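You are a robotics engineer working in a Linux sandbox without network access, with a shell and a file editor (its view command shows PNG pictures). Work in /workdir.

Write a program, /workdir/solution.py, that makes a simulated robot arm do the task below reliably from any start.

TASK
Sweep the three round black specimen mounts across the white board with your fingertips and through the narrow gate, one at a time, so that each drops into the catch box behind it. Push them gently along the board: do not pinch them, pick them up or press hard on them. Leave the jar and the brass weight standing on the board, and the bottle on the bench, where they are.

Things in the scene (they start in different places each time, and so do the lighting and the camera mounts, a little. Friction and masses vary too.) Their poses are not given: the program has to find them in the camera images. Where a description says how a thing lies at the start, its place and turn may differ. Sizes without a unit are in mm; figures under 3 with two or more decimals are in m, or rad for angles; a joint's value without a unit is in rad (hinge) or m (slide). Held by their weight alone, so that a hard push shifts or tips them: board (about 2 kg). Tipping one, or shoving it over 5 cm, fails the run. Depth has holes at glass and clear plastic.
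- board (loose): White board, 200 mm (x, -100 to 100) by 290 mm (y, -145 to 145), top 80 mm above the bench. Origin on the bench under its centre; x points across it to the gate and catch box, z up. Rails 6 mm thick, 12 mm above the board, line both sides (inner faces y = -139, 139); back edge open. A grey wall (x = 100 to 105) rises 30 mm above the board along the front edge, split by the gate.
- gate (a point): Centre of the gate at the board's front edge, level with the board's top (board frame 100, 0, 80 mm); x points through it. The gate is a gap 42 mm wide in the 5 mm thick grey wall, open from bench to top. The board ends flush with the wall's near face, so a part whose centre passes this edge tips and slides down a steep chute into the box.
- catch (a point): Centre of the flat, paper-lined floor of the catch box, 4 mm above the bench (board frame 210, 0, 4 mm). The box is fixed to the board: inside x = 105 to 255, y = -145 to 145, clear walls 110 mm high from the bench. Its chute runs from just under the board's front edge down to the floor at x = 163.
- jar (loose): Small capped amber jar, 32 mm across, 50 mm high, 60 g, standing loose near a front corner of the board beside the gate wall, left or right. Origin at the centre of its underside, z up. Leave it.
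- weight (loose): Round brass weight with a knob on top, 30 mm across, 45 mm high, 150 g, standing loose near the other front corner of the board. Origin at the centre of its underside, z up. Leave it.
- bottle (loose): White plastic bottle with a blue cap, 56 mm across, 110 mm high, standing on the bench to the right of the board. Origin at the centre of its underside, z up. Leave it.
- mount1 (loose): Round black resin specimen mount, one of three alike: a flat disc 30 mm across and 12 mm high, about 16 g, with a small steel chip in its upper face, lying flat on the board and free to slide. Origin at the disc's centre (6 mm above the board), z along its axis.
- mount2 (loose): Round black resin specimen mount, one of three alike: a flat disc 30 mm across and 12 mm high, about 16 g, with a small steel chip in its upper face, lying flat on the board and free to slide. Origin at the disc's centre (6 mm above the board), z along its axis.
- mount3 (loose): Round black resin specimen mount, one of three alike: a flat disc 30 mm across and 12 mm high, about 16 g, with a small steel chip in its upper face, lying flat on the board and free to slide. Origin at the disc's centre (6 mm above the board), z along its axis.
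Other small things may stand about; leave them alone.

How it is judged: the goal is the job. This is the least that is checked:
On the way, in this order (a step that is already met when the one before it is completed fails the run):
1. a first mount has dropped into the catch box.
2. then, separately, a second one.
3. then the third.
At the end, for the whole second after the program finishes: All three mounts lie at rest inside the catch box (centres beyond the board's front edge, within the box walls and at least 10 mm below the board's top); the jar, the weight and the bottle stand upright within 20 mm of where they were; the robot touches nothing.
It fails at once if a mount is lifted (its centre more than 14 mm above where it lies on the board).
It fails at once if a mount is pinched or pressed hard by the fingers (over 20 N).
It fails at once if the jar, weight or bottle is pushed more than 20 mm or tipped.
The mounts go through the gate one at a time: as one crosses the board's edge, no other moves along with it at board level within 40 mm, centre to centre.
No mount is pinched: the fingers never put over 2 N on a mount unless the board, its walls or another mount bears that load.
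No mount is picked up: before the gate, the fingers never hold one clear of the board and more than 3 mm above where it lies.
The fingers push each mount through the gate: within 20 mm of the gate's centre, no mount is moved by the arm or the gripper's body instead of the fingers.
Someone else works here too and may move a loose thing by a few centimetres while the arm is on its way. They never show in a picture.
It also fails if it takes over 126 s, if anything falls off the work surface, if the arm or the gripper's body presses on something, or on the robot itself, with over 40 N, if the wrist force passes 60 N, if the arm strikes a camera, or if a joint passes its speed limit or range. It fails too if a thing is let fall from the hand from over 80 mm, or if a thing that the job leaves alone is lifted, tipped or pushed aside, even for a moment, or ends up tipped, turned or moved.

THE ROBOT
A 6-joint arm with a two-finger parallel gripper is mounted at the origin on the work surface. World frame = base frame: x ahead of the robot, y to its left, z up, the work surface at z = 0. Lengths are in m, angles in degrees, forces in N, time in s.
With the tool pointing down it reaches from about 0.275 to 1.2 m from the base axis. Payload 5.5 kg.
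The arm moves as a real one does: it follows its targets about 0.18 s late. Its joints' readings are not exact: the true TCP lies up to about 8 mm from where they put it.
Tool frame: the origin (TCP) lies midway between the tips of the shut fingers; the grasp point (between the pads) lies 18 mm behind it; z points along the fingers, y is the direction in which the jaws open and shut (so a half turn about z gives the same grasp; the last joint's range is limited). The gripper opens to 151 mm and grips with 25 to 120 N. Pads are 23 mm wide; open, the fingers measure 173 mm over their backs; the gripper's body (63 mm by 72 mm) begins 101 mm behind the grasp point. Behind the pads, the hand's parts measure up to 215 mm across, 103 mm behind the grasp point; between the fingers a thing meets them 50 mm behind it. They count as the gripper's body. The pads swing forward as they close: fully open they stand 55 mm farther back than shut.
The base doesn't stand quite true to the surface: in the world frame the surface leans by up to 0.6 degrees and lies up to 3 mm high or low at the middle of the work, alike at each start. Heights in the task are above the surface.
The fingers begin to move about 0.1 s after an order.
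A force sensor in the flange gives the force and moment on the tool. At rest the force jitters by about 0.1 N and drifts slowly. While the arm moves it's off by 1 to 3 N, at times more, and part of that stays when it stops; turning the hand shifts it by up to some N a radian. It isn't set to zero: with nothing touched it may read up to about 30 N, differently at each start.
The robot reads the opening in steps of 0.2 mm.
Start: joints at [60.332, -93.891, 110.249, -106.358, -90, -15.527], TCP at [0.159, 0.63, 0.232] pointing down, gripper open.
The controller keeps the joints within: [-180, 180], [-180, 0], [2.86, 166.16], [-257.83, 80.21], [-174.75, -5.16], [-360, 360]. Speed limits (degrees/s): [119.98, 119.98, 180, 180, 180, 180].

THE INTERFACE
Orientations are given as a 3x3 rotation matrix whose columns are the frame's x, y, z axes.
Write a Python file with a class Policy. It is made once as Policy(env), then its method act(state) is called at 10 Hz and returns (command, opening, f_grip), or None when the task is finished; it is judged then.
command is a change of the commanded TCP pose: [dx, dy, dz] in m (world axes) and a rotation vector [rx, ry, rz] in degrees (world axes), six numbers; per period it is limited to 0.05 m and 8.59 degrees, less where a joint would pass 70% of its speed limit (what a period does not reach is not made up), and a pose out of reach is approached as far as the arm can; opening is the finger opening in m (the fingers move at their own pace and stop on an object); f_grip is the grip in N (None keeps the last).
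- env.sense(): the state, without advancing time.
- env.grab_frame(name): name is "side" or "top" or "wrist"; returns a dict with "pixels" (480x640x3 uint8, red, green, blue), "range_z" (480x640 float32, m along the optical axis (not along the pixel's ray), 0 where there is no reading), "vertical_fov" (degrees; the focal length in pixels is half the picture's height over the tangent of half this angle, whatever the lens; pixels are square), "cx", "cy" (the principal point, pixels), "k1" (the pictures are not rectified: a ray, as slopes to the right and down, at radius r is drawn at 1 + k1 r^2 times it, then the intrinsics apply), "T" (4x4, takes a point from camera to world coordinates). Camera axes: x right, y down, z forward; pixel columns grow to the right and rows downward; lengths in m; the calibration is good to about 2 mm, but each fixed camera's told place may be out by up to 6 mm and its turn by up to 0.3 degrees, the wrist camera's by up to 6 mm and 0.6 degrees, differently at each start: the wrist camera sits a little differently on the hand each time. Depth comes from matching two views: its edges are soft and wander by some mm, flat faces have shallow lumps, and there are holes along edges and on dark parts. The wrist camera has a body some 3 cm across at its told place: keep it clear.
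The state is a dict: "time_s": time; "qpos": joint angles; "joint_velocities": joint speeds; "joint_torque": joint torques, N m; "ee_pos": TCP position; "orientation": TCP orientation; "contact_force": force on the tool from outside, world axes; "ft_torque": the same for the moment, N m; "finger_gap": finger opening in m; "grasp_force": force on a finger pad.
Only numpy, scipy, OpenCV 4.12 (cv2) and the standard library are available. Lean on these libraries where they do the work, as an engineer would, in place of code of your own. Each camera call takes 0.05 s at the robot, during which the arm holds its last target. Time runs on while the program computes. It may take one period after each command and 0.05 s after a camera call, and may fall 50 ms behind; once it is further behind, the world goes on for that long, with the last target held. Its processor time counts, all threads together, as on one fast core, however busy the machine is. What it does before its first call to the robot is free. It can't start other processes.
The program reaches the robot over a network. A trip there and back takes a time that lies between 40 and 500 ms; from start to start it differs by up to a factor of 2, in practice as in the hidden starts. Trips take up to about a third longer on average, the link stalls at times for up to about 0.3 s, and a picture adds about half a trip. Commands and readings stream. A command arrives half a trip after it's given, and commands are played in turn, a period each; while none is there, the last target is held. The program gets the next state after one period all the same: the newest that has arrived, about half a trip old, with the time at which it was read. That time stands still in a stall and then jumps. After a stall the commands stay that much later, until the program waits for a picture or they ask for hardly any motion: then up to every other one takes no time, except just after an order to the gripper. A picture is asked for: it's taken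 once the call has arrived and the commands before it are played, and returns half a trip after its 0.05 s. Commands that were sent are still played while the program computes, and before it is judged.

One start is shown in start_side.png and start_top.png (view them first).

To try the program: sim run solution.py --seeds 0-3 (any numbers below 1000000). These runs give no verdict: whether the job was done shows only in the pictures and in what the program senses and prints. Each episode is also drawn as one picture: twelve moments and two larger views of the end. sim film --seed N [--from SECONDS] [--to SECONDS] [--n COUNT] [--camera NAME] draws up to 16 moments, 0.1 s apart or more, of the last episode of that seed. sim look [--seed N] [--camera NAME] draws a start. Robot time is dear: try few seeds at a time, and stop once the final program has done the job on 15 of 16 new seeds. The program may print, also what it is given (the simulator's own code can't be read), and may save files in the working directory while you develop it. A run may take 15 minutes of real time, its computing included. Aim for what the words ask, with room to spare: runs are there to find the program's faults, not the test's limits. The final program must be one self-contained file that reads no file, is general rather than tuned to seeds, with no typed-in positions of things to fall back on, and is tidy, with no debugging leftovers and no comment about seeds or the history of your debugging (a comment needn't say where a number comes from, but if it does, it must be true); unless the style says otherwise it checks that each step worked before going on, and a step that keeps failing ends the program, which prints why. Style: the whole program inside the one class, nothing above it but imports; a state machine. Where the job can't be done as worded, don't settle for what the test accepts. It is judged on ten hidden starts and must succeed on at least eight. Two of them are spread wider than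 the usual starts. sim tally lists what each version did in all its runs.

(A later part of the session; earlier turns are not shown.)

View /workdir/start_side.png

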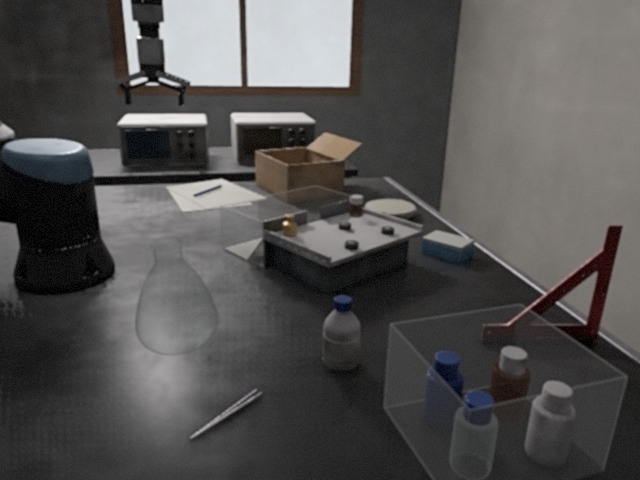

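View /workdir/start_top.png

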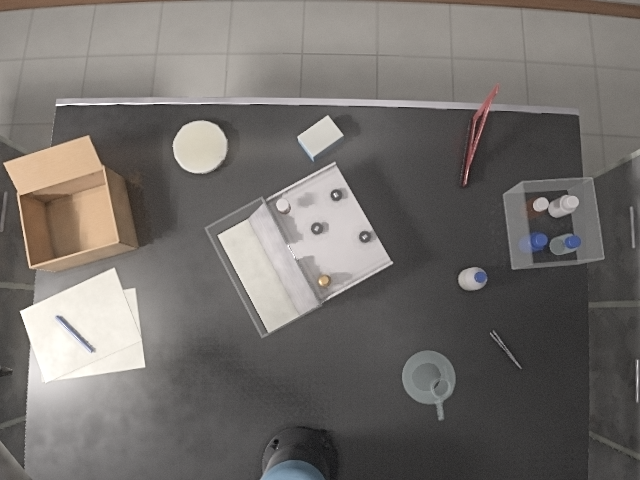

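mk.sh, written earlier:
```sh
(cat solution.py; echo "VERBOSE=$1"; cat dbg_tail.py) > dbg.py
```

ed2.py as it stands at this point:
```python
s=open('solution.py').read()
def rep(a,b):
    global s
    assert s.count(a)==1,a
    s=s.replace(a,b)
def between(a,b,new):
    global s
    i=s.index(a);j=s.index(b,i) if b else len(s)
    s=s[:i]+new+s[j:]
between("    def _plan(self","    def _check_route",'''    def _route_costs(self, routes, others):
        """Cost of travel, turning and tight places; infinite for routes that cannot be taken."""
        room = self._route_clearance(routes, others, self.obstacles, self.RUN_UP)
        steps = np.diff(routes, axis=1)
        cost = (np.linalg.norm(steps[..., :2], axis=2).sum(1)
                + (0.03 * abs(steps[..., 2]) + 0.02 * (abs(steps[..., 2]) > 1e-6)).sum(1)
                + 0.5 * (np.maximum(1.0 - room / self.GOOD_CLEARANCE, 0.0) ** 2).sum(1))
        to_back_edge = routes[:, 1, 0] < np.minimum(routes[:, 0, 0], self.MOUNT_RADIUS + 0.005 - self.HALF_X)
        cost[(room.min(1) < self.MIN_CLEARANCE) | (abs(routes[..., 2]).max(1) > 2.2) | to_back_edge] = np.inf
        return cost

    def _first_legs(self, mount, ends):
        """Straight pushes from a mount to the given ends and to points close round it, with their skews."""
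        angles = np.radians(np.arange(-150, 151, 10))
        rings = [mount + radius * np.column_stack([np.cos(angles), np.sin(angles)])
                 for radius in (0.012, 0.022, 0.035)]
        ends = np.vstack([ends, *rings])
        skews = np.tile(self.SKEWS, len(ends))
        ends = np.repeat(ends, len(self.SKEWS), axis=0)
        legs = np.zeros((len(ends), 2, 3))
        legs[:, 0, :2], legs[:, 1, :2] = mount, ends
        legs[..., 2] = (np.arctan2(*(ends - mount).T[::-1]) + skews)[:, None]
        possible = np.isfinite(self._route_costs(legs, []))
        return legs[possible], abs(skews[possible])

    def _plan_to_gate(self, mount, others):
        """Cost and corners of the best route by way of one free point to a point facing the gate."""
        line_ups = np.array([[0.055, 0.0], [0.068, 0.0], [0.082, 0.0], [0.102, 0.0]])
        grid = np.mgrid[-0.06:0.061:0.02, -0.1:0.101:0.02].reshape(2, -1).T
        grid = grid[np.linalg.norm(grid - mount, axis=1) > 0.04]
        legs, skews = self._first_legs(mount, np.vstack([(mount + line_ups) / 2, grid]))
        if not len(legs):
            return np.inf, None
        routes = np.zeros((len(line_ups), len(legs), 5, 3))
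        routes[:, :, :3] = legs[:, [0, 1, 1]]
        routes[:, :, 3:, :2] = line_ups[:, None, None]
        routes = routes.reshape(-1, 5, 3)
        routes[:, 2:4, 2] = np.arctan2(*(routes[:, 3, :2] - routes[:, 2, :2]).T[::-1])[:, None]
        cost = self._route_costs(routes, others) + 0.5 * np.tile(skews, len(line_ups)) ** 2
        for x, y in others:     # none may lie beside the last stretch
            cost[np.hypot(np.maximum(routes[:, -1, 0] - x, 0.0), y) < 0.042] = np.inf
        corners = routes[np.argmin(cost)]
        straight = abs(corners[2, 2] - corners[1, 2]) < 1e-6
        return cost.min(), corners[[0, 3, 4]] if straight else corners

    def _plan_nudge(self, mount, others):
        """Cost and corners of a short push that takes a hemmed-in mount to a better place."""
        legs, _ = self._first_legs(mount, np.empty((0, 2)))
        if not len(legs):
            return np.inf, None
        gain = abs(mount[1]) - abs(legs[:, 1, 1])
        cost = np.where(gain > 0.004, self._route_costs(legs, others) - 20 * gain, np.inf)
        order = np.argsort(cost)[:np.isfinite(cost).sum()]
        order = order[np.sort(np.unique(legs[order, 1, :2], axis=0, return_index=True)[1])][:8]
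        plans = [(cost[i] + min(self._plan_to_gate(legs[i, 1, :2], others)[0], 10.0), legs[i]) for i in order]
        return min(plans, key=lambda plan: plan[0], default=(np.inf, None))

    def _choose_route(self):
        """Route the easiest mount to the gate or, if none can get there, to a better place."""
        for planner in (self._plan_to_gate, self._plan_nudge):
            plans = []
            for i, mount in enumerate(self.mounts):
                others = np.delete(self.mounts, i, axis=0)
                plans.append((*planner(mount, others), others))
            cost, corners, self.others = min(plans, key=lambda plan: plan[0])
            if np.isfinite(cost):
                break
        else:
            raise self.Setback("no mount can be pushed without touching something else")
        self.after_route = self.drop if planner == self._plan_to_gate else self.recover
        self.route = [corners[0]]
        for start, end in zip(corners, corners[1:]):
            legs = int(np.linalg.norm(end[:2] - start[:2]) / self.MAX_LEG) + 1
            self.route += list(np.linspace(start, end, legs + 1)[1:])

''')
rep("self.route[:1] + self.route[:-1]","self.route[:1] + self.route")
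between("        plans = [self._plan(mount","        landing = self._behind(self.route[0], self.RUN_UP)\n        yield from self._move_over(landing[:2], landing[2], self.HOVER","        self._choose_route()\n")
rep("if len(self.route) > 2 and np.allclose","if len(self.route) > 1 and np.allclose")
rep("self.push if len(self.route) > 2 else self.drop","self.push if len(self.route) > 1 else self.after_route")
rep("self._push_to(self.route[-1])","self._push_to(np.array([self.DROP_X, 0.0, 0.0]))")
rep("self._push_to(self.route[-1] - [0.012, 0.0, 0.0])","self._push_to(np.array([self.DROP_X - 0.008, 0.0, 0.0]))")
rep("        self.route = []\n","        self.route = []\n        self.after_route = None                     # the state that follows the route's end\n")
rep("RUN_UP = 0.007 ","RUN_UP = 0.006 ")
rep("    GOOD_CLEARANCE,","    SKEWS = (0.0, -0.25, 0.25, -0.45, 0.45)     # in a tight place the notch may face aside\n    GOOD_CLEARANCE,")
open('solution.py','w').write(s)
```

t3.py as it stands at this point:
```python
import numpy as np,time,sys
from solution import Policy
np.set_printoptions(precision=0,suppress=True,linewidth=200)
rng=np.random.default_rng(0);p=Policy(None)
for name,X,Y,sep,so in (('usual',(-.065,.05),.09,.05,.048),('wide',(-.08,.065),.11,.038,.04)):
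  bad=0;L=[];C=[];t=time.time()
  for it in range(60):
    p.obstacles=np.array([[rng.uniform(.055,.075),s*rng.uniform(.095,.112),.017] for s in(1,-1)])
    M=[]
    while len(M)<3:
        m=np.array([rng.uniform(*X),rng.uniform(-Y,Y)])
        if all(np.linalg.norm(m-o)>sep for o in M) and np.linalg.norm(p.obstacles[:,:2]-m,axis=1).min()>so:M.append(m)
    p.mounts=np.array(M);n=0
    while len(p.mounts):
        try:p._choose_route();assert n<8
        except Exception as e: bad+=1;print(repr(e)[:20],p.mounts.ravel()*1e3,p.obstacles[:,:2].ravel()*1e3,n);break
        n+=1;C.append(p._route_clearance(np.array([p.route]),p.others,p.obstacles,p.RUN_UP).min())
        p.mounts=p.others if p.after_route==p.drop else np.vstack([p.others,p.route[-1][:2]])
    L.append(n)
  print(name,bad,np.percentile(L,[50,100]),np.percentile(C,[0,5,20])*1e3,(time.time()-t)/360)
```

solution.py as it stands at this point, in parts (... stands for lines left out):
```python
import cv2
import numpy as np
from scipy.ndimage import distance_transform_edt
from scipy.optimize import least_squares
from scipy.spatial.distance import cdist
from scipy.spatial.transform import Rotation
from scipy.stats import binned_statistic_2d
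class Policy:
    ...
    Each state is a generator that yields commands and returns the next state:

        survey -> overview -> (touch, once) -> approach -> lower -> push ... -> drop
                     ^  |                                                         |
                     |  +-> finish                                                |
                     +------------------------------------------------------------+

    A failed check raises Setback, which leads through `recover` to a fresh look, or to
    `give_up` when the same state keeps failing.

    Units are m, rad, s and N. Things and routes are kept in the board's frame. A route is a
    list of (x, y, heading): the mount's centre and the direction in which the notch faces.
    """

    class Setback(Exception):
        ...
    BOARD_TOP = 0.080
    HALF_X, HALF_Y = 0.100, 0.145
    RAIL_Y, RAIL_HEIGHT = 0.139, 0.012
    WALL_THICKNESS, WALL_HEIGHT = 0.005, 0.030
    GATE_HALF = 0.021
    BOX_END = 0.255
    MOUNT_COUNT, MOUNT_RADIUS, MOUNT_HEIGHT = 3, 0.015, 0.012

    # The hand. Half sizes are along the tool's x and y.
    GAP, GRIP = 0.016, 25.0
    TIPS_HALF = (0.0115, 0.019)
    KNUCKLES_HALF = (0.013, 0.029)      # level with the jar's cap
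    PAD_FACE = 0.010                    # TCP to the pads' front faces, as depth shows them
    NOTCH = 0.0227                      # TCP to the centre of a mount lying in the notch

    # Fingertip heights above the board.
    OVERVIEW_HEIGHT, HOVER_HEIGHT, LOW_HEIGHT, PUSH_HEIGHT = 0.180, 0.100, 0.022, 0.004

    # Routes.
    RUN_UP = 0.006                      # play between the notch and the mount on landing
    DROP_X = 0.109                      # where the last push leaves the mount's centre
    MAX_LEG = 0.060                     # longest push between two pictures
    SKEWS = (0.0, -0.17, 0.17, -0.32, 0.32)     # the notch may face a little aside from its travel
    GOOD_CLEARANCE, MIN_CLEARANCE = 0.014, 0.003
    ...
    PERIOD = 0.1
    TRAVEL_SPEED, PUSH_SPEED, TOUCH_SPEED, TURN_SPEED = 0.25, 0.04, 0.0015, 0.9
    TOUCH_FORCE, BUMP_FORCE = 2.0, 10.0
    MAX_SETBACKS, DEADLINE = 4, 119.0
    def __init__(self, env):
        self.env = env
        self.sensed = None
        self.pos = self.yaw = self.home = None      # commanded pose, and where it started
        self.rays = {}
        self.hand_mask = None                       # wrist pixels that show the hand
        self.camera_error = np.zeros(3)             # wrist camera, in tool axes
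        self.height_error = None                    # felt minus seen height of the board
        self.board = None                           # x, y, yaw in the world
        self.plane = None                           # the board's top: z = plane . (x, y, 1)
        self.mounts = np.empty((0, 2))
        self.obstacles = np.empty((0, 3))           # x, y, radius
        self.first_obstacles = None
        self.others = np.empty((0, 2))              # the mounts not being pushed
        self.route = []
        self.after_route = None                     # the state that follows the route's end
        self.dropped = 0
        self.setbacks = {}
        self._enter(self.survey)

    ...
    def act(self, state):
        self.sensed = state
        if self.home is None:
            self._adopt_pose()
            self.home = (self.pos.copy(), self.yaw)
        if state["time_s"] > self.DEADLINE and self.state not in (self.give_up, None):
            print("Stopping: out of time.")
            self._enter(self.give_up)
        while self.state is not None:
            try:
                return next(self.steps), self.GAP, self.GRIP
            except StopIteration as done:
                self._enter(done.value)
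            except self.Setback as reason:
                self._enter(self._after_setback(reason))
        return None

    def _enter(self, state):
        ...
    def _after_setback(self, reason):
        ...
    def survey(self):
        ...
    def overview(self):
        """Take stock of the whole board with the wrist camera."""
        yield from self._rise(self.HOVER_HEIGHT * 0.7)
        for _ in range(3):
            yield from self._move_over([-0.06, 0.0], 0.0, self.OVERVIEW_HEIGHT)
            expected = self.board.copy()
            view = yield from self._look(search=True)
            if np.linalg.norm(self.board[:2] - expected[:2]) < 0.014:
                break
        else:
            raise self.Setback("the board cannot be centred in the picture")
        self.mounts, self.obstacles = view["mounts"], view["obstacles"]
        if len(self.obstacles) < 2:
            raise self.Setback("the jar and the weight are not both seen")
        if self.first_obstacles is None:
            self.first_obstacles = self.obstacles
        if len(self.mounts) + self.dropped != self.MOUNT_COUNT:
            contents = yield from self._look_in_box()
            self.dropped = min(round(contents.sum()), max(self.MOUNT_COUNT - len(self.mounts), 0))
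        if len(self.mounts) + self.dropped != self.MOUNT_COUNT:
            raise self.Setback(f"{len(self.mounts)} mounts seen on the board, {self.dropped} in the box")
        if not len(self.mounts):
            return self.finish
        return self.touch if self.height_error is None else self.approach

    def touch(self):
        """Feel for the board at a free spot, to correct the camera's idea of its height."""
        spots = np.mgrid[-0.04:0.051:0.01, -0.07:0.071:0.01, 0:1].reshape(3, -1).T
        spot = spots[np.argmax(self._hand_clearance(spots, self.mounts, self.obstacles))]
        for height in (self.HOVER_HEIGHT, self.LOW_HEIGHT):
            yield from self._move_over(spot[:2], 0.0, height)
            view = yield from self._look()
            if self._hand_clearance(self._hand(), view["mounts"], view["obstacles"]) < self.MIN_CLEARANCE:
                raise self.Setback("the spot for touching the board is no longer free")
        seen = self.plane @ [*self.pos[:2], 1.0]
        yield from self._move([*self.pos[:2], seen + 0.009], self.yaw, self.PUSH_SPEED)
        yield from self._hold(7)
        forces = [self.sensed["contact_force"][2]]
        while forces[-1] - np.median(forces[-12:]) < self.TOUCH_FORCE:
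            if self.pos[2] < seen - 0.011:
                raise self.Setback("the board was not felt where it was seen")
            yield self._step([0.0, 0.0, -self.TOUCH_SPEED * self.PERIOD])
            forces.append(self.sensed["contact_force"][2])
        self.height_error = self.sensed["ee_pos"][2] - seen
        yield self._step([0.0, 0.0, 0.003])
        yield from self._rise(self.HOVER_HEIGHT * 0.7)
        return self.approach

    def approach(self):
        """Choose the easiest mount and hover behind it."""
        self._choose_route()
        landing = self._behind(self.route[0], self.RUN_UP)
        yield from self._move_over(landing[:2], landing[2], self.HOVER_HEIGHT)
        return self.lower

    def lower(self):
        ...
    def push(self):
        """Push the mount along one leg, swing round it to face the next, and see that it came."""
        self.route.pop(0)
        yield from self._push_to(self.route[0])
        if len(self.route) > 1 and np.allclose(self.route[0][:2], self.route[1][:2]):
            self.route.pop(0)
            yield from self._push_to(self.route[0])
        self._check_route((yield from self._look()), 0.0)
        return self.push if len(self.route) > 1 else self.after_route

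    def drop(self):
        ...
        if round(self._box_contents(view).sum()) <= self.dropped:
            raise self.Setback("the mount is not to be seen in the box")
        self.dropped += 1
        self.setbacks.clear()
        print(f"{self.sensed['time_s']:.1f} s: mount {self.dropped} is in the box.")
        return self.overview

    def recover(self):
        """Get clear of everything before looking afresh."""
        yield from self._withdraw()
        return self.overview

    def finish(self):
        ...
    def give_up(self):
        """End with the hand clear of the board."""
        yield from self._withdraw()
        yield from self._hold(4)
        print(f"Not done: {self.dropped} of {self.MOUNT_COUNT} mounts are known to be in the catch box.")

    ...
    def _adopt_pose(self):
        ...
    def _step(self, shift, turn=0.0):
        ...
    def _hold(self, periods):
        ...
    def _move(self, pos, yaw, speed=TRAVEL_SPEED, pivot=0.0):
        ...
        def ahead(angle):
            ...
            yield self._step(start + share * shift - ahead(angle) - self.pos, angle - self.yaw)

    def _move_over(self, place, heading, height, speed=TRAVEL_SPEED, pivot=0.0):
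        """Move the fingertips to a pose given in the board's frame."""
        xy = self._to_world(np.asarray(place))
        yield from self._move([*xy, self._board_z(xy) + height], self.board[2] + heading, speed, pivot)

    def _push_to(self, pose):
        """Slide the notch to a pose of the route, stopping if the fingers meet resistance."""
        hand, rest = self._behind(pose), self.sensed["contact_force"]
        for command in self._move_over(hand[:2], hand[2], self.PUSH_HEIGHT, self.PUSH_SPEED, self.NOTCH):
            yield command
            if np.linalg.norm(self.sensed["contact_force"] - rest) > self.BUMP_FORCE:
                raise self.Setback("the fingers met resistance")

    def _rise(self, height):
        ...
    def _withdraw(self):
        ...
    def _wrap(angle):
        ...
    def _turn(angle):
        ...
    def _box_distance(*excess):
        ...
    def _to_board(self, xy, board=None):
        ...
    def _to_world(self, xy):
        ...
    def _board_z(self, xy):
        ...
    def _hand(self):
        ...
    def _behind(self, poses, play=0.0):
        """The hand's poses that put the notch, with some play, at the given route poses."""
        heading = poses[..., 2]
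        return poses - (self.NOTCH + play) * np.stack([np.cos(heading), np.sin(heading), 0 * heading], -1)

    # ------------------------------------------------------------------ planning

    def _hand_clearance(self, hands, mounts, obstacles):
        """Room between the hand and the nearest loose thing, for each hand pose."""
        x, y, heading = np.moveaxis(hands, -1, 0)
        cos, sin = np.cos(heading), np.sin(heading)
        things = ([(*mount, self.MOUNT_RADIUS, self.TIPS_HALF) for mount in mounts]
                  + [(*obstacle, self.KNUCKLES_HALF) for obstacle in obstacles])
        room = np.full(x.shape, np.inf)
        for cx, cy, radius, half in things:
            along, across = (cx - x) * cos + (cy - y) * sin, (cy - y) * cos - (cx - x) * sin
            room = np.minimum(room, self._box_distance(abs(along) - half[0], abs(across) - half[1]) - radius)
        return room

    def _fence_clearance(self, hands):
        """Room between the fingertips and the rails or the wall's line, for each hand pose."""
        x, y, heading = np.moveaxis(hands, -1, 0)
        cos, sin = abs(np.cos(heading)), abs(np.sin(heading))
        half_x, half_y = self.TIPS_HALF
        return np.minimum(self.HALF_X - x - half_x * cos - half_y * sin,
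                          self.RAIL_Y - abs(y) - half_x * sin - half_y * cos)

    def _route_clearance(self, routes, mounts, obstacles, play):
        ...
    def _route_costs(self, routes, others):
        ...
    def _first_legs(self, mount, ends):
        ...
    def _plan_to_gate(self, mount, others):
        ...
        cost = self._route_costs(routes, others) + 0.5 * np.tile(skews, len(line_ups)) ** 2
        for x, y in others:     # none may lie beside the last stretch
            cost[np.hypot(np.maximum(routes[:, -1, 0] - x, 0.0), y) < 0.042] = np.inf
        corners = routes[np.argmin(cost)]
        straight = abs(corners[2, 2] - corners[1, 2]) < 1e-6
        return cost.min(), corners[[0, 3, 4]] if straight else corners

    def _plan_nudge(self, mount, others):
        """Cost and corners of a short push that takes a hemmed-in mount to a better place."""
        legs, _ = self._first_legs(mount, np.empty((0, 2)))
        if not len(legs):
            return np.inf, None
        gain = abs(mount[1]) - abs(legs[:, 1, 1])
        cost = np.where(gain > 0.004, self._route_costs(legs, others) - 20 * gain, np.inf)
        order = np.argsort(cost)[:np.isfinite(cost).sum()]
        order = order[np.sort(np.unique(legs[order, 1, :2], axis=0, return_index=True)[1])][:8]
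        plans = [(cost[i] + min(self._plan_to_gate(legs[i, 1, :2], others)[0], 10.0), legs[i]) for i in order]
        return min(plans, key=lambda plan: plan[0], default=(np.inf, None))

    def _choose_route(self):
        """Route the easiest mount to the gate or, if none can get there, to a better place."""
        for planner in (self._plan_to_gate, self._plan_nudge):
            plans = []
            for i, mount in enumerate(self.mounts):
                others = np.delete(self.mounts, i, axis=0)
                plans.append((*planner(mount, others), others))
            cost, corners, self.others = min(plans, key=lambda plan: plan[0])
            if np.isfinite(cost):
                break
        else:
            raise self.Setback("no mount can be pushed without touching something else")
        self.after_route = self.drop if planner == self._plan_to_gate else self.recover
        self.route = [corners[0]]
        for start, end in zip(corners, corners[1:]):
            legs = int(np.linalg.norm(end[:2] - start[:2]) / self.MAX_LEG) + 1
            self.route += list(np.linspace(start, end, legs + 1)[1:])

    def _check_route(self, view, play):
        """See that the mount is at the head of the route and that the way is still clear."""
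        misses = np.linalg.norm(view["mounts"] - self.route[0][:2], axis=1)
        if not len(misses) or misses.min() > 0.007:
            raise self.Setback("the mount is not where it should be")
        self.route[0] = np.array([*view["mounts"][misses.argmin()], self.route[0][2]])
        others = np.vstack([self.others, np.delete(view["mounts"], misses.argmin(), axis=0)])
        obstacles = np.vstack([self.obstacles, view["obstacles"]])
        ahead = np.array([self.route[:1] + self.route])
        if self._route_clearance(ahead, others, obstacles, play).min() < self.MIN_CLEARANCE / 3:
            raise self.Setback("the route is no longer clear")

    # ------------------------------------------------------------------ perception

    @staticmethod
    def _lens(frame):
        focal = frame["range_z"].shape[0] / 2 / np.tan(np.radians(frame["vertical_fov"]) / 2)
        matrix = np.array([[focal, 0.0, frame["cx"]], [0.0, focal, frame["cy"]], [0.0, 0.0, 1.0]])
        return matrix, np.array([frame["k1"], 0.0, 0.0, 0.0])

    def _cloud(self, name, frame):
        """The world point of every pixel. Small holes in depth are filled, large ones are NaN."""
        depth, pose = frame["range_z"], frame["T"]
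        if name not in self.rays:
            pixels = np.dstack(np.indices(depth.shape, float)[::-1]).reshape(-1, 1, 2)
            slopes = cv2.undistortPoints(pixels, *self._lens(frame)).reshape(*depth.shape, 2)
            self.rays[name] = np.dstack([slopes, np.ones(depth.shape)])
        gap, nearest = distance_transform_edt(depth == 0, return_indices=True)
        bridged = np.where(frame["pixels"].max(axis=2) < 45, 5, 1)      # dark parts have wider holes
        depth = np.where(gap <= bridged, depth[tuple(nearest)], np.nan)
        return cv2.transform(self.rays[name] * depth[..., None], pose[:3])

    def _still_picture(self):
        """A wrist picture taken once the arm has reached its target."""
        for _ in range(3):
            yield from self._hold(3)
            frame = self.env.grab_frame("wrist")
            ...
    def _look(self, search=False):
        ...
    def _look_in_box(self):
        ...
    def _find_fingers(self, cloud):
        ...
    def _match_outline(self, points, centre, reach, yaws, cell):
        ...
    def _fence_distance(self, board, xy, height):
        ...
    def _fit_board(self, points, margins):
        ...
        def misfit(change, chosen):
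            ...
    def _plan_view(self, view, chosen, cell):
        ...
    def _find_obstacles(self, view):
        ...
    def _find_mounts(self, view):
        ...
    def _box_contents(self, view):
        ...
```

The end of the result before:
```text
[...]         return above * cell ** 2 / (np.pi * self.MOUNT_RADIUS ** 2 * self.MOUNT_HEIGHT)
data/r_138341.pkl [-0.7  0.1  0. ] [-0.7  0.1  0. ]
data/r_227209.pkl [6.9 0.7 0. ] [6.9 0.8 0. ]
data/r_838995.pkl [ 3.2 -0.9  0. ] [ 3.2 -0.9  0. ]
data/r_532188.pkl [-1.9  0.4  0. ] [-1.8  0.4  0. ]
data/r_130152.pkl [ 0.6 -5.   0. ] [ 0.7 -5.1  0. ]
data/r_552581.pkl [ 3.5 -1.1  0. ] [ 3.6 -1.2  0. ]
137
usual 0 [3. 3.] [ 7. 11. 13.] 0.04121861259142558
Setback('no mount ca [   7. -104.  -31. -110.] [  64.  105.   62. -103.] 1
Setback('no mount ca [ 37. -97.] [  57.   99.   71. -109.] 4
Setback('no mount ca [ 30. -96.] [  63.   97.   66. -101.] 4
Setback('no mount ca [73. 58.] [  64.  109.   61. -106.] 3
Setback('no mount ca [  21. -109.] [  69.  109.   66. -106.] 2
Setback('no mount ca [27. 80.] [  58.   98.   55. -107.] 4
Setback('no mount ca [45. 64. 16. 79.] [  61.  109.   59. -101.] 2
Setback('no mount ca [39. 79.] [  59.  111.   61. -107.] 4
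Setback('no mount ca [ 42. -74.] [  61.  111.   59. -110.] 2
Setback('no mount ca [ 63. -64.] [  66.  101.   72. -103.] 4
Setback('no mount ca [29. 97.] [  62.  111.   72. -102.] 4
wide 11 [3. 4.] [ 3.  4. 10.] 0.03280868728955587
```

```bash
cd /workdir; head -9 ed.py > ed5.py; cat >> ed5.py <<'E'
between("    def _plan_nudge","    def _check_route",'''    def _choose_route(self):
        """Route the easiest mount to the gate in short legs; the route is empty if none can get there."""
        plans = []
        for i, mount in enumerate(self.mounts):
            others = np.delete(self.mounts, i, axis=0)
            plans.append((*self._plan_to_gate(mount, others), others))
        cost, corners, self.others = min(plans, key=lambda plan: plan[0])
        self.route = []
        if np.isfinite(cost):
            self.route.append(corners[0])
            for start, end in zip(corners, corners[1:]):
                legs = int(np.linalg.norm(end[:2] - start[:2]) / self.MAX_LEG) + 1
                self.route += list(np.linspace(start, end, legs + 1)[1:])

    def _sidestep_poses(self, mount, shift, others, obstacles):
        """First and last hand pose for shifting a mount with one pad, and the least room on the way."""
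        way = shift / np.linalg.norm(shift)
        heading = np.arctan2(way[1], way[0]) % np.pi - np.pi / 2
        touching = mount + way * (self.WIDE_GAP / 2 - self.MOUNT_RADIUS)
        hands = np.linspace([*(touching - way * self.MIN_CLEARANCE), heading], [*(touching + shift), heading], 8)
        extra = (self.MOUNT_RADIUS - self.KNUCKLES_HALF[0], (self.WIDE_GAP - self.NOTCH_GAP) / 2)
        room = np.minimum(self._hand_clearance(hands, others, obstacles, extra), self._fence_clearance(hands, extra))
        return hands[0], hands[-1], room.min()

    def _choose_sidestep(self):
        """A mount, and a short shift towards the board's middle that opens a route for it."""
        shifts = [self._turn(angle) @ [length, 0.0]
                  for angle in np.radians(np.arange(0, 360, 10)) for length in (0.02, 0.04)]
        options = []
        for i, mount in enumerate(self.mounts):
            others = np.delete(self.mounts, i, axis=0)
            for shift in shifts:
                room = self._sidestep_poses(mount, shift, others, self.obstacles)[2]
                from_middle = np.linalg.norm(mount + shift)
                if room > 0.8 * self.MIN_CLEARANCE and from_middle < max(np.linalg.norm(mount), 0.06):
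                    cost = from_middle - 10 * min(room, self.GOOD_CLEARANCE)
                    options.append((cost, mount, shift, others))
        for _, mount, shift, others in sorted(options, key=lambda option: option[0])[:25]:
            if np.isfinite(self._plan_to_gate(mount + shift, others)[0]):
                return mount, shift
        raise self.Setback("no mount can be pushed without touching something else")

    def _pick_out(self, view, place):
        """The mount seen at the given place, and the other mounts in view."""
        misses = np.linalg.norm(view["mounts"] - place, axis=1)
        if not len(misses) or misses.min() > 0.007:
            raise self.Setback("the mount is not where it should be")
        return view["mounts"][misses.argmin()], np.delete(view["mounts"], misses.argmin(), axis=0)

''')
between('        misses = np.linalg.norm(view["mounts"] - self.route','        obstacles = np.vstack([self.obstacles, view','''        mount, others = self._pick_out(view, self.route[0][:2])
        self.route[0] = np.array([*mount, self.route[0][2]])
        others = np.vstack([self.others, others])
''')
rep("        self.after_route = None                     # the state that follows the route's end\n","")
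rep("else self.after_route","else self.drop")
rep("        self._choose_route()\n","        self._choose_route()\n        if not self.route:\n            return self.sidestep\n")
rep("    GAP, GRIP = 0.016, 25.0\n","    NOTCH_GAP, WIDE_GAP, GRIP = 0.016, 0.044, 25.0\n    WIDE_RETREAT = 0.003                # about how far the pads swing back between the two gaps\n")
rep("self.GAP, self.GRIP","self.gap, self.GRIP")
rep("        self.rays = {}\n","        self.gap = self.NOTCH_GAP\n        self.rays = {}\n")
rep('''        yield from self._withdraw()
        return self.overview
''','''        yield from self._withdraw()
        yield from self._set_gap(self.NOTCH_GAP)
        return self.overview
''')
rep("    def recover(self):",'''    def sidestep(self):
        """Free a mount with no room for the notch behind it: one pad pushes, the other stays clear."""
        mount, shift = self._choose_sidestep()
        start, _, _ = self._sidestep_poses(mount, shift, [], [])
        yield from self._move_over(start[:2], start[2], self.HOVER_HEIGHT)
        view = yield from self._look()
        mount, others = self._pick_out(view, mount)
        start, end, room = self._sidestep_poses(mount, shift, others, np.vstack([self.obstacles, view["obstacles"]]))
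        if room < self.MIN_CLEARANCE / 3:
            raise self.Setback("there is no longer room beside the mount")
        height = self.PUSH_HEIGHT - self.WIDE_RETREAT
        yield from self._set_gap(self.WIDE_GAP)
        yield from self._move_over(start[:2], start[2], self.CLEAR_HEIGHT)
        yield from self._guarded(self._move_over(start[:2], start[2], height, self.PUSH_SPEED))
        for hand in (end, end + 0.1 * (start - end)):
            yield from self._guarded(self._move_over(hand[:2], hand[2], height, self.PUSH_SPEED))
        yield from self._rise(self.HOVER_HEIGHT)
        return self.recover

    def recover(self):''')
between("    def _push_to","    def _rise",'''    def _guarded(self, move):
        """Play a move, breaking off if the fingers meet resistance."""
        rest = self.sensed["contact_force"]
        for command in move:
            yield command
            if np.linalg.norm(self.sensed["contact_force"] - rest) > self.BUMP_FORCE:
                raise self.Setback("the fingers met resistance")

    def _push_to(self, pose):
        """Slide the notch to a pose of the route."""
        hand = self._behind(pose)
        yield from self._guarded(self._move_over(hand[:2], hand[2], self.PUSH_HEIGHT, self.PUSH_SPEED, self.NOTCH))

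    def _set_gap(self, gap):
        self.gap = gap
        for _ in range(40):
            if abs(self.sensed["finger_gap"] - gap) < 0.001:
                return
            yield from self._hold(1)
        raise self.Setback("the fingers did not reach their opening")

''')
rep("            expected = self.board.copy()\n","            yield from self._set_gap(self.NOTCH_GAP)\n            expected = self.board.copy()\n")
s=s.replace("self.HOVER_HEIGHT * 0.7","self.CLEAR_HEIGHT")
rep("    OVERVIEW_HEIGHT, HOVER_HEIGHT, LOW_HEIGHT, PUSH_HEIGHT = 0.180, 0.100, 0.022, 0.004\n","    OVERVIEW_HEIGHT, HOVER_HEIGHT, CLEAR_HEIGHT = 0.180, 0.100, 0.070\n    LOW_HEIGHT, PUSH_HEIGHT = 0.022, 0.004\n")
rep("def _hand_clearance(self, hands, mounts, obstacles):","def _hand_clearance(self, hands, mounts, obstacles, extra=0.0):")
rep('"""Room between the hand and the nearest loose thing, for each hand pose."""','"""Room between the hand, widened by `extra`, and the nearest loose thing, for each pose."""')
rep("self.MOUNT_RADIUS, self.TIPS_HALF) for","self.MOUNT_RADIUS, np.add(self.TIPS_HALF, extra)) for")
rep("(*obstacle, self.KNUCKLES_HALF)","(*obstacle, np.add(self.KNUCKLES_HALF, extra))")
rep("def _fence_clearance(self, hands):","def _fence_clearance(self, hands, extra=0.0):")
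rep("half_x, half_y = self.TIPS_HALF","half_x, half_y = np.add(self.TIPS_HALF, extra)")
rep("    A failed check raises","    If no mount has a clear route, `approach` hands over to `sidestep`, which makes room.\n    A failed check raises")
open('solution.py','w').write(s)

s=open('t3.py').read()
between("        try:p._choose_route()","    L.append(n)",'''        n+=1;p._choose_route()
        if p.route: C.append(p._route_clearance(np.array([p.route]),p.others,p.obstacles,p.RUN_UP).min());p.mounts=p.others;continue
        try:m,sh=p._choose_sidestep();m+=sh
        except p.Setback as e: bad+=1;print(p.mounts.ravel()*1e3,p.obstacles[:,:2].ravel()*1e3,n);break
''')
open('t3.py','w').write(s)
E
python3 ed5.py; python3 t3.py
sed -i '/pickle.dump/d' dbg_tail.py; sh mk.sh 1; cp dbg.py inj.py; cat >> inj.py <<'E'
_Q=Policy
class Policy(_Q):
    n=0
    def _choose_route(s):
        s.n+=1
        s.SKEWS=(.32,-.32) if s.dropped==1 else _Q.SKEWS
        super()._choose_route()
        if s.dropped==2 and not hasattr(s,'did'): s.did=1; s.route=[]
    def _choose_sidestep(s):
        m,sh=super()._choose_sidestep(); print('SIDESTEP',m*1e3,'->',(m+sh)*1e3); return m,sh
    def _rise(s,h):
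        if s.gap>.03 and s.state==s.sidestep:
            yield from s._hold(3)
            cv2.imwrite('pics/side_%d.png'%int(s.board[0]*1e3),np.hstack([s.env.grab_frame(c)['pixels'][...,::-1] for c in('wrist','side')]))
        yield from super()._rise(h)
E
sim run inj.py --seeds 8-9 | cut -c1-150; ls pics/side*
```

```text
usual 0 [3. 3.] [ 7. 11. 13.] 0.040262621641159055
[  21. -109.] [  69.  109.   66. -106.] 3
wide 1 [3. 5.] [ 3.  5. 11.] 0.03073993855052524
seed 8: ran (71.89 s, 1.76 s of it while the program computed)
  peaks (forces smoothed over 0.04 s; joint_speed as a share of its limit): {'wrist_N': 13.03, 'joint_speed': 0.46}
  printed:
      4.6 overview lag 0.1 dB [ 3.9 -0.  -0.4] hand [-57.1   2.2   0.4] z 172.7 rel [31.7 19.9] M [-46.4 -55.6 -25.6  22.3  37.9 -15.9] O [  64.  106.
      6.4 touch    lag 0.1 dB [-1.   0.2 -0.1] hand [  9.3 -70.5   0.1] z 100.6 rel [29.3 54.3] M [ 38.5 -16.1 -25.5  21.8] O [  65.  107.   18.   74.
      8.0 touch    lag 0.0 dB [-0.5 -0.4  0.1] hand [  9.8 -70.7  -0.1] z 22.3 rel [28.3 54.7] M [-26.2  21.8  38.2 -16. ] O [  63.  107.   18.   73. 
     19.7 lower    lag 0.0 dB [0.8 2.9 0.1] hand [ 15.4 -32.7  42.7] z 99.4 rel [27.6 -2.9] M [ 37.7 -16.1 -26.2  21.9] O [  64.  107.   18.   73. -10
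     21.2 lower    lag 0.1 dB [-0.1 -0.5 -0. ] hand [ 16.9 -36.   42.8] z 22.3 rel [29.2  0.7] M [-25.7  22.3  37.9 -15.7] O [  63.  107.   17.   73. 
     24.2 push     lag 0.0 dB [-1.  -3.2  0. ] hand [33.7 -3.1 -0. ] z 3.8 rel [22.2  1.7] M [56.  -1.4] O [  64.  107.   17.   72. -107.   17.]
     27.0 drop     lag 0.0 dB [-0.4  0.4 -0. ] hand [77.7 -0.   0. ] z 3.8 rel None M [] O [  63.  106.   17.   74. -107.   16.]
       box 0.96 diff 0.00
    27.0 s: mount 1 is in the box.
     29.6 overview lag 0.1 dB [ 2.   0.8 -0.2] hand [-59.    1.7   0.2] z 179.8 rel [33.5 20.2] M [-25.6  22.1 -46.3 -55.9] O [  64.  106.   17.   72.
     31.3 lower    lag 0.0 dB [-0.6 -0.7  0.1] hand [-54.2  21.3  -0.3] z 100.0 rel [28.2  0.9] M [-47. -56. -26.  22.] O [  65.  106.   18.   73. -10
     32.8 lower    lag 0.1 dB [-0.5 -0.7  0. ] hand [-54.6  21.2  -0.3] z 22.3 rel [29.   0.5] M [-47.  -56.  -25.7  21.7] O [  63.  109.   20.   73. 
     35.2 push     lag 0.0 dB [-0.5  0.2 -0. ] hand [-16.   11.   -0.2] z 4.0 rel [21.1  0.1] M [ 5.1 11. ] O [  63.  108.   19.   73. -108.   16.]
     37.0 push     lag 0.0 dB [-0.   0.2  0.1] hand [17.1  0.1 -0.1] z 4.0 rel [21.2  0. ] M [38.3  0.1] O [  64.  108.   18.   72. -108.   17.]
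     38.2 push     lag 0.0 dB [ 0.  -0.1  0. ] hand [32.4 -0.1 -0. ] z 4.0 rel [21.   0.1] M [53.4  0. ] O [  65.  107.   18.   74. -108.   16.]
     41.0 drop     lag 0.0 dB [-0.4  0.2 -0. ] hand [77.8 -0.1  0. ] z 3.8 rel None M [] O [  63.  106.   18.   74. -107.   16.]
       box 2.06 diff 2.96
    41.0 s: mount 2 is in the box.
     43.5 overview lag 0.1 dB [ 2.1  0.8 -0.2] hand [-59.    1.9   0.2] z 179.8 rel [ 12.5 -57.8] M [-46.3 -55.9] O [  64.  106.   17.   72. -106.   1
    SIDESTEP [-46.3 -55.9] -> [-20.5 -25.2]
     45.2 sidestep lag 0.1 dB [-2.7 -1.3  0.1] hand [-44.9 -55.5 -40.1] z 100.6 rel [-1.1 -1.4] M [-46.6 -55.8] O [  63.  106.   17.   73. -107.   16.
     53.6 overview lag 0.1 dB [ 2.4  1.5 -0.1] hand [-59.2   2.7   0.1] z 179.5 rel [ 36.8 -29.4] M [-22.4 -26.7] O [  64.  106.   17.   72. -106.   1
     55.2 lower    lag 0.1 dB [0.2 0.7 0. ] hand [-49.9 -35.4  19. ] z 100.6 rel [28.9 -0.5] M [-22.4 -26.5] O [  62.  106.   18.   72. -107.   16.]
     56.8 lower    lag 0.0 dB [-0.5 -0.7  0.1] hand [-49.5 -36.7  19. ] z 22.3 rel [29.2  0.5] M [-22.  -26.7] O [  73. -107.   15.]
     59.3 push     lag 0.0 dB [-0.5 -0.1 -0. ] hand [ -5.5 -21.2  19.1] z 3.9 rel [21.1  0.1] M [ 14.5 -14.2] O [  64.  107.   18.   74. -106.   16.]
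     61.7 push     lag 0.0 dB [-0.5 -1.2  0.1] hand [32.7 -1.3 -0.1] z 3.7 rel [21.7  0.8] M [54.5 -0.5] O [  63.  106.   17.   74. -107.   16.]
     64.5 drop     lag 0.0 dB [-0.5  0.4 -0. ] hand [77.7  0.   0. ] z 3.8 rel None M [] O [  64.  106.   17.   74. -107.   15.]
       box 3.10 diff 1.42
    64.5 s: mount 3 is in the box.
     67.1 overview lag 0.1 dB [ 2.   0.7 -0.2] hand [-59.    1.7   0.2] z 179.8 rel None M [] O [  64.  105.   17.   73. -107.   15.]
    The jar and the weight are seen within 1 mm of their first places on the board.
     69.0 finish   lag 0.1 dB [-1.7  0.   0.3] hand [98.8 -1.6 -0.3] z 99.7 rel None M [] O [  64.  105.   16.   73. -107.   15.]
       box 3.05 diff 0.22
     70.4 finish   lag 0.0 dB [ 0.1 -0.1 -0.1] hand [100.1   0.2   0.1] z 100.0 rel None M [] O [  64.  105.   17.   73. -108.   16.]
       box 2.99 diff 0.20
    Done: all mounts lie at rest in the catch box.
    r_948867 board [515.4  70.2 137.6] cam [ 2.4 -2.1  0. ] h -2.4
seed 9: ran (83.23 s, 1.56 s of it while the program computed)
  peaks (forces smoothed over 0.04 s; joint_speed as a share of its limit): {'wrist_N': 18.37, 'joint_speed': 0.41}
  printed:
      5.8 overview lag 0.0 dB [-0.3 -9.8 -1. ] hand [-53.5  -8.4   1. ] z 173.3 rel [23.3 29.9] M [-30.7  21.9 -57.6 -86.2  16.3  72.5] O [  65. -102.
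      7.8 touch    lag 0.0 dB [ 0.5 -0.6  0. ] hand [ 50.8 -10.1  -0. ] z 100.4 rel [-33.8  82.6] M [17.  72.5] O [  65. -103.   18.   67.  105.   15.
      9.6 touch    lag 0.0 dB [ 0.1 -0.7  0.1] hand [ 50.5 -10.5  -0.1] z 21.9 rel [-33.9  83. ] M [16.7 72.5] O [  64. -102.   17.   65.  107.   16.]
     21.0 lower    lag 0.0 dB [-0.9  0.1 -0.1] hand [-59.3  28.3 -14.2] z 99.4 rel [29.3  0.5] M [ 16.8  72.3 -57.5 -85.5 -30.8  21.6] O [  62. -102. 
     22.8 lower    lag 0.0 dB [-0.3 -0.6  0.1] hand [-58.4  28.1 -14.4] z 21.9 rel [28.2  0.4] M [-58.3 -86.3  16.5  72.  -31.   21.5] O [  52. -100. 
     25.6 push     lag 0.0 dB [ 0.3 -0.1 -0.1] hand [ -9.6  16.7 -14.2] z 4.2 rel [22.5  0.1] M [ 16.3  72.3 -58.5 -85.8  12.3  11.3] O [  63. -104.  
     28.3 push     lag 0.0 dB [0.8 0.3 0.1] hand [32.7  0.7 -0.1] z 4.3 rel [22.9 -0.1] M [17.2 73.3 55.6  0.5] O [  64. -103.   17.   67.  106.   16.
     31.4 drop     lag 0.0 dB [ 0.1  0.2 -0. ] hand [78.2  0.3  0. ] z 4.2 rel None M [] O [  66. -104.   19.   66.  107.   16.]
       box 0.97 diff 0.00
    31.4 s: mount 1 is in the box.
     34.2 overview lag 0.0 dB [-0.4  1.2 -0.2] hand [-61.1   0.4   0.2] z 179.5 rel [  3.7 -86.4] M [-57.2 -86.   16.7  72.1] O [  64. -102.   17.   6
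     36.3 lower    lag 0.0 dB [-1.3 -1.1  0.1] hand [ -5.   89.1 -40.8] z 99.6 rel [27.   1.1] M [-58.1 -85.3  16.1  72.3] O [ 64. 107.  16.]
     38.1 lower    lag 0.0 dB [-0.6 -0.9  0. ] hand [ -5.3  89.9 -40.7] z 21.9 rel [28.3  0.8] M [-58.3 -85.8  16.6  72. ] O [ 64. 107.  16.]
     40.9 push     lag 0.0 dB [ 0.4  0.2 -0. ] hand [ 21.2  51.3 -40.6] z 4.3 rel [22.4  0.4] M [-58.4 -85.6  38.5  37. ] O [  62. -103.   19.   64.  
     43.8 push     lag 0.0 dB [1.8 0.5 0. ] hand [38.3  1.6 -0. ] z 4.5 rel [23.2 -1.3] M [61.5  0.2] O [  63. -102.   17.   65.  107.   16.]
     45.2 push     lag 0.0 dB [ 0.1  0.  -0. ] hand [45.3  0.1  0. ] z 4.1 rel [22.3  0.4] M [67.6  0.5] O [  63. -103.   18.   66.  107.   16.]
     47.9 drop     lag 0.0 dB [-0.   0.1 -0. ] hand [78.2  0.   0. ] z 4.1 rel None M [] O [  63. -102.   18.   65.  107.   16.]
       box 2.17 diff 2.36
    47.9 s: mount 2 is in the box.
     50.8 overview lag 0.0 dB [-0.5  1.3 -0.1] hand [-61.2   0.5   0.1] z 179.5 rel [  3.6 -86.5] M [-57.5 -86. ] O [  63. -102.   17.   64.  106.   1
    SIDESTEP [-57.5 -86. ] -> [-37.5 -51.4]
     52.8 sidestep lag 0.0 dB [-1.1 -1.2 -0. ] hand [-55.5 -84.2 -30. ] z 100.2 rel [-0.9 -3.1] M [-57.8 -86.5] O [  65. -101.   18.   64.  107.   16.
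     62.3 overview lag 0.0 dB [1.2 1.3 0. ] hand [-60.    1.8  -0. ] z 179.4 rel [ 21.5 -54.2] M [-38.5 -52.5] O [  64. -102.   18.   63.  106.   15.]
     64.3 lower    lag 0.0 dB [0.3 0.2 0. ] hand [-63.4 -66.2  29.3] z 100.1 rel [28.2 -0.2] M [-38.7 -52.5] O [  64. -103.   19.]
     66.0 lower    lag 0.0 dB [-0.1 -0.3 -0.2] hand [-63.4 -67.   29.5] z 21.9 rel [28.1  0.2] M [-39. -53.] O [  66. -103.   18.]
     69.0 push     lag 0.0 dB [ 0.2 -0.3  0.1] hand [-11.2 -37.5  29.2] z 4.2 rel [22.6  0.1] M [  8.5 -26.3] O [  63. -103.   19.   63.  106.   16.]
     72.1 push     lag 0.0 dB [-0.2 -1.   0.2] hand [32.8 -1.  -0.2] z 4.1 rel [23.2  1.3] M [56.   0.2] O [  65. -103.   18.   67.  106.   16.]
     75.1 drop     lag 0.0 dB [ 0.2  0.2 -0. ] hand [78.3  0.3  0. ] z 4.2 rel None M [] O [  61. -102.   19.   65.  107.   16.]
       box 3.04 diff 3.29
    75.1 s: mount 3 is in the box.
     78.0 overview lag 0.0 dB [-0.7  1.2 -0.1] hand [-61.3   0.3   0.1] z 179.5 rel None M [] O [  64. -102.   17.   63.  106.   15.]
    The jar and the weight are seen within 2 mm of their first places on the board.
     80.1 finish   lag 0.0 dB [ 0.6 -0.3  0.1] hand [100.7   0.1  -0.1] z 100.6 rel None M [] O [  64. -101.   16.   66.  106.   15.]
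       box 3.04 diff 0.25
     81.7 finish   lag 0.0 dB [-0.1 -0.2  0.1] hand [100.   -0.3  -0.1] z 100.0 rel None M [] O [  64. -101.   16.   66.  106.   15.]
       box 3.00 diff 0.21
    Done: all mounts lie at rest in the catch box.
    r_761932 board [ 579.6 -122.4  137. ] cam [3.3 2.  0. ] h -1.4
seed 8 drawn, picture: /workdir/pics/film_17_8.png
seed 9 drawn, picture: /workdir/pics/film_17_9.png
2 run
pics/side_514.png
pics/side_578.png
```

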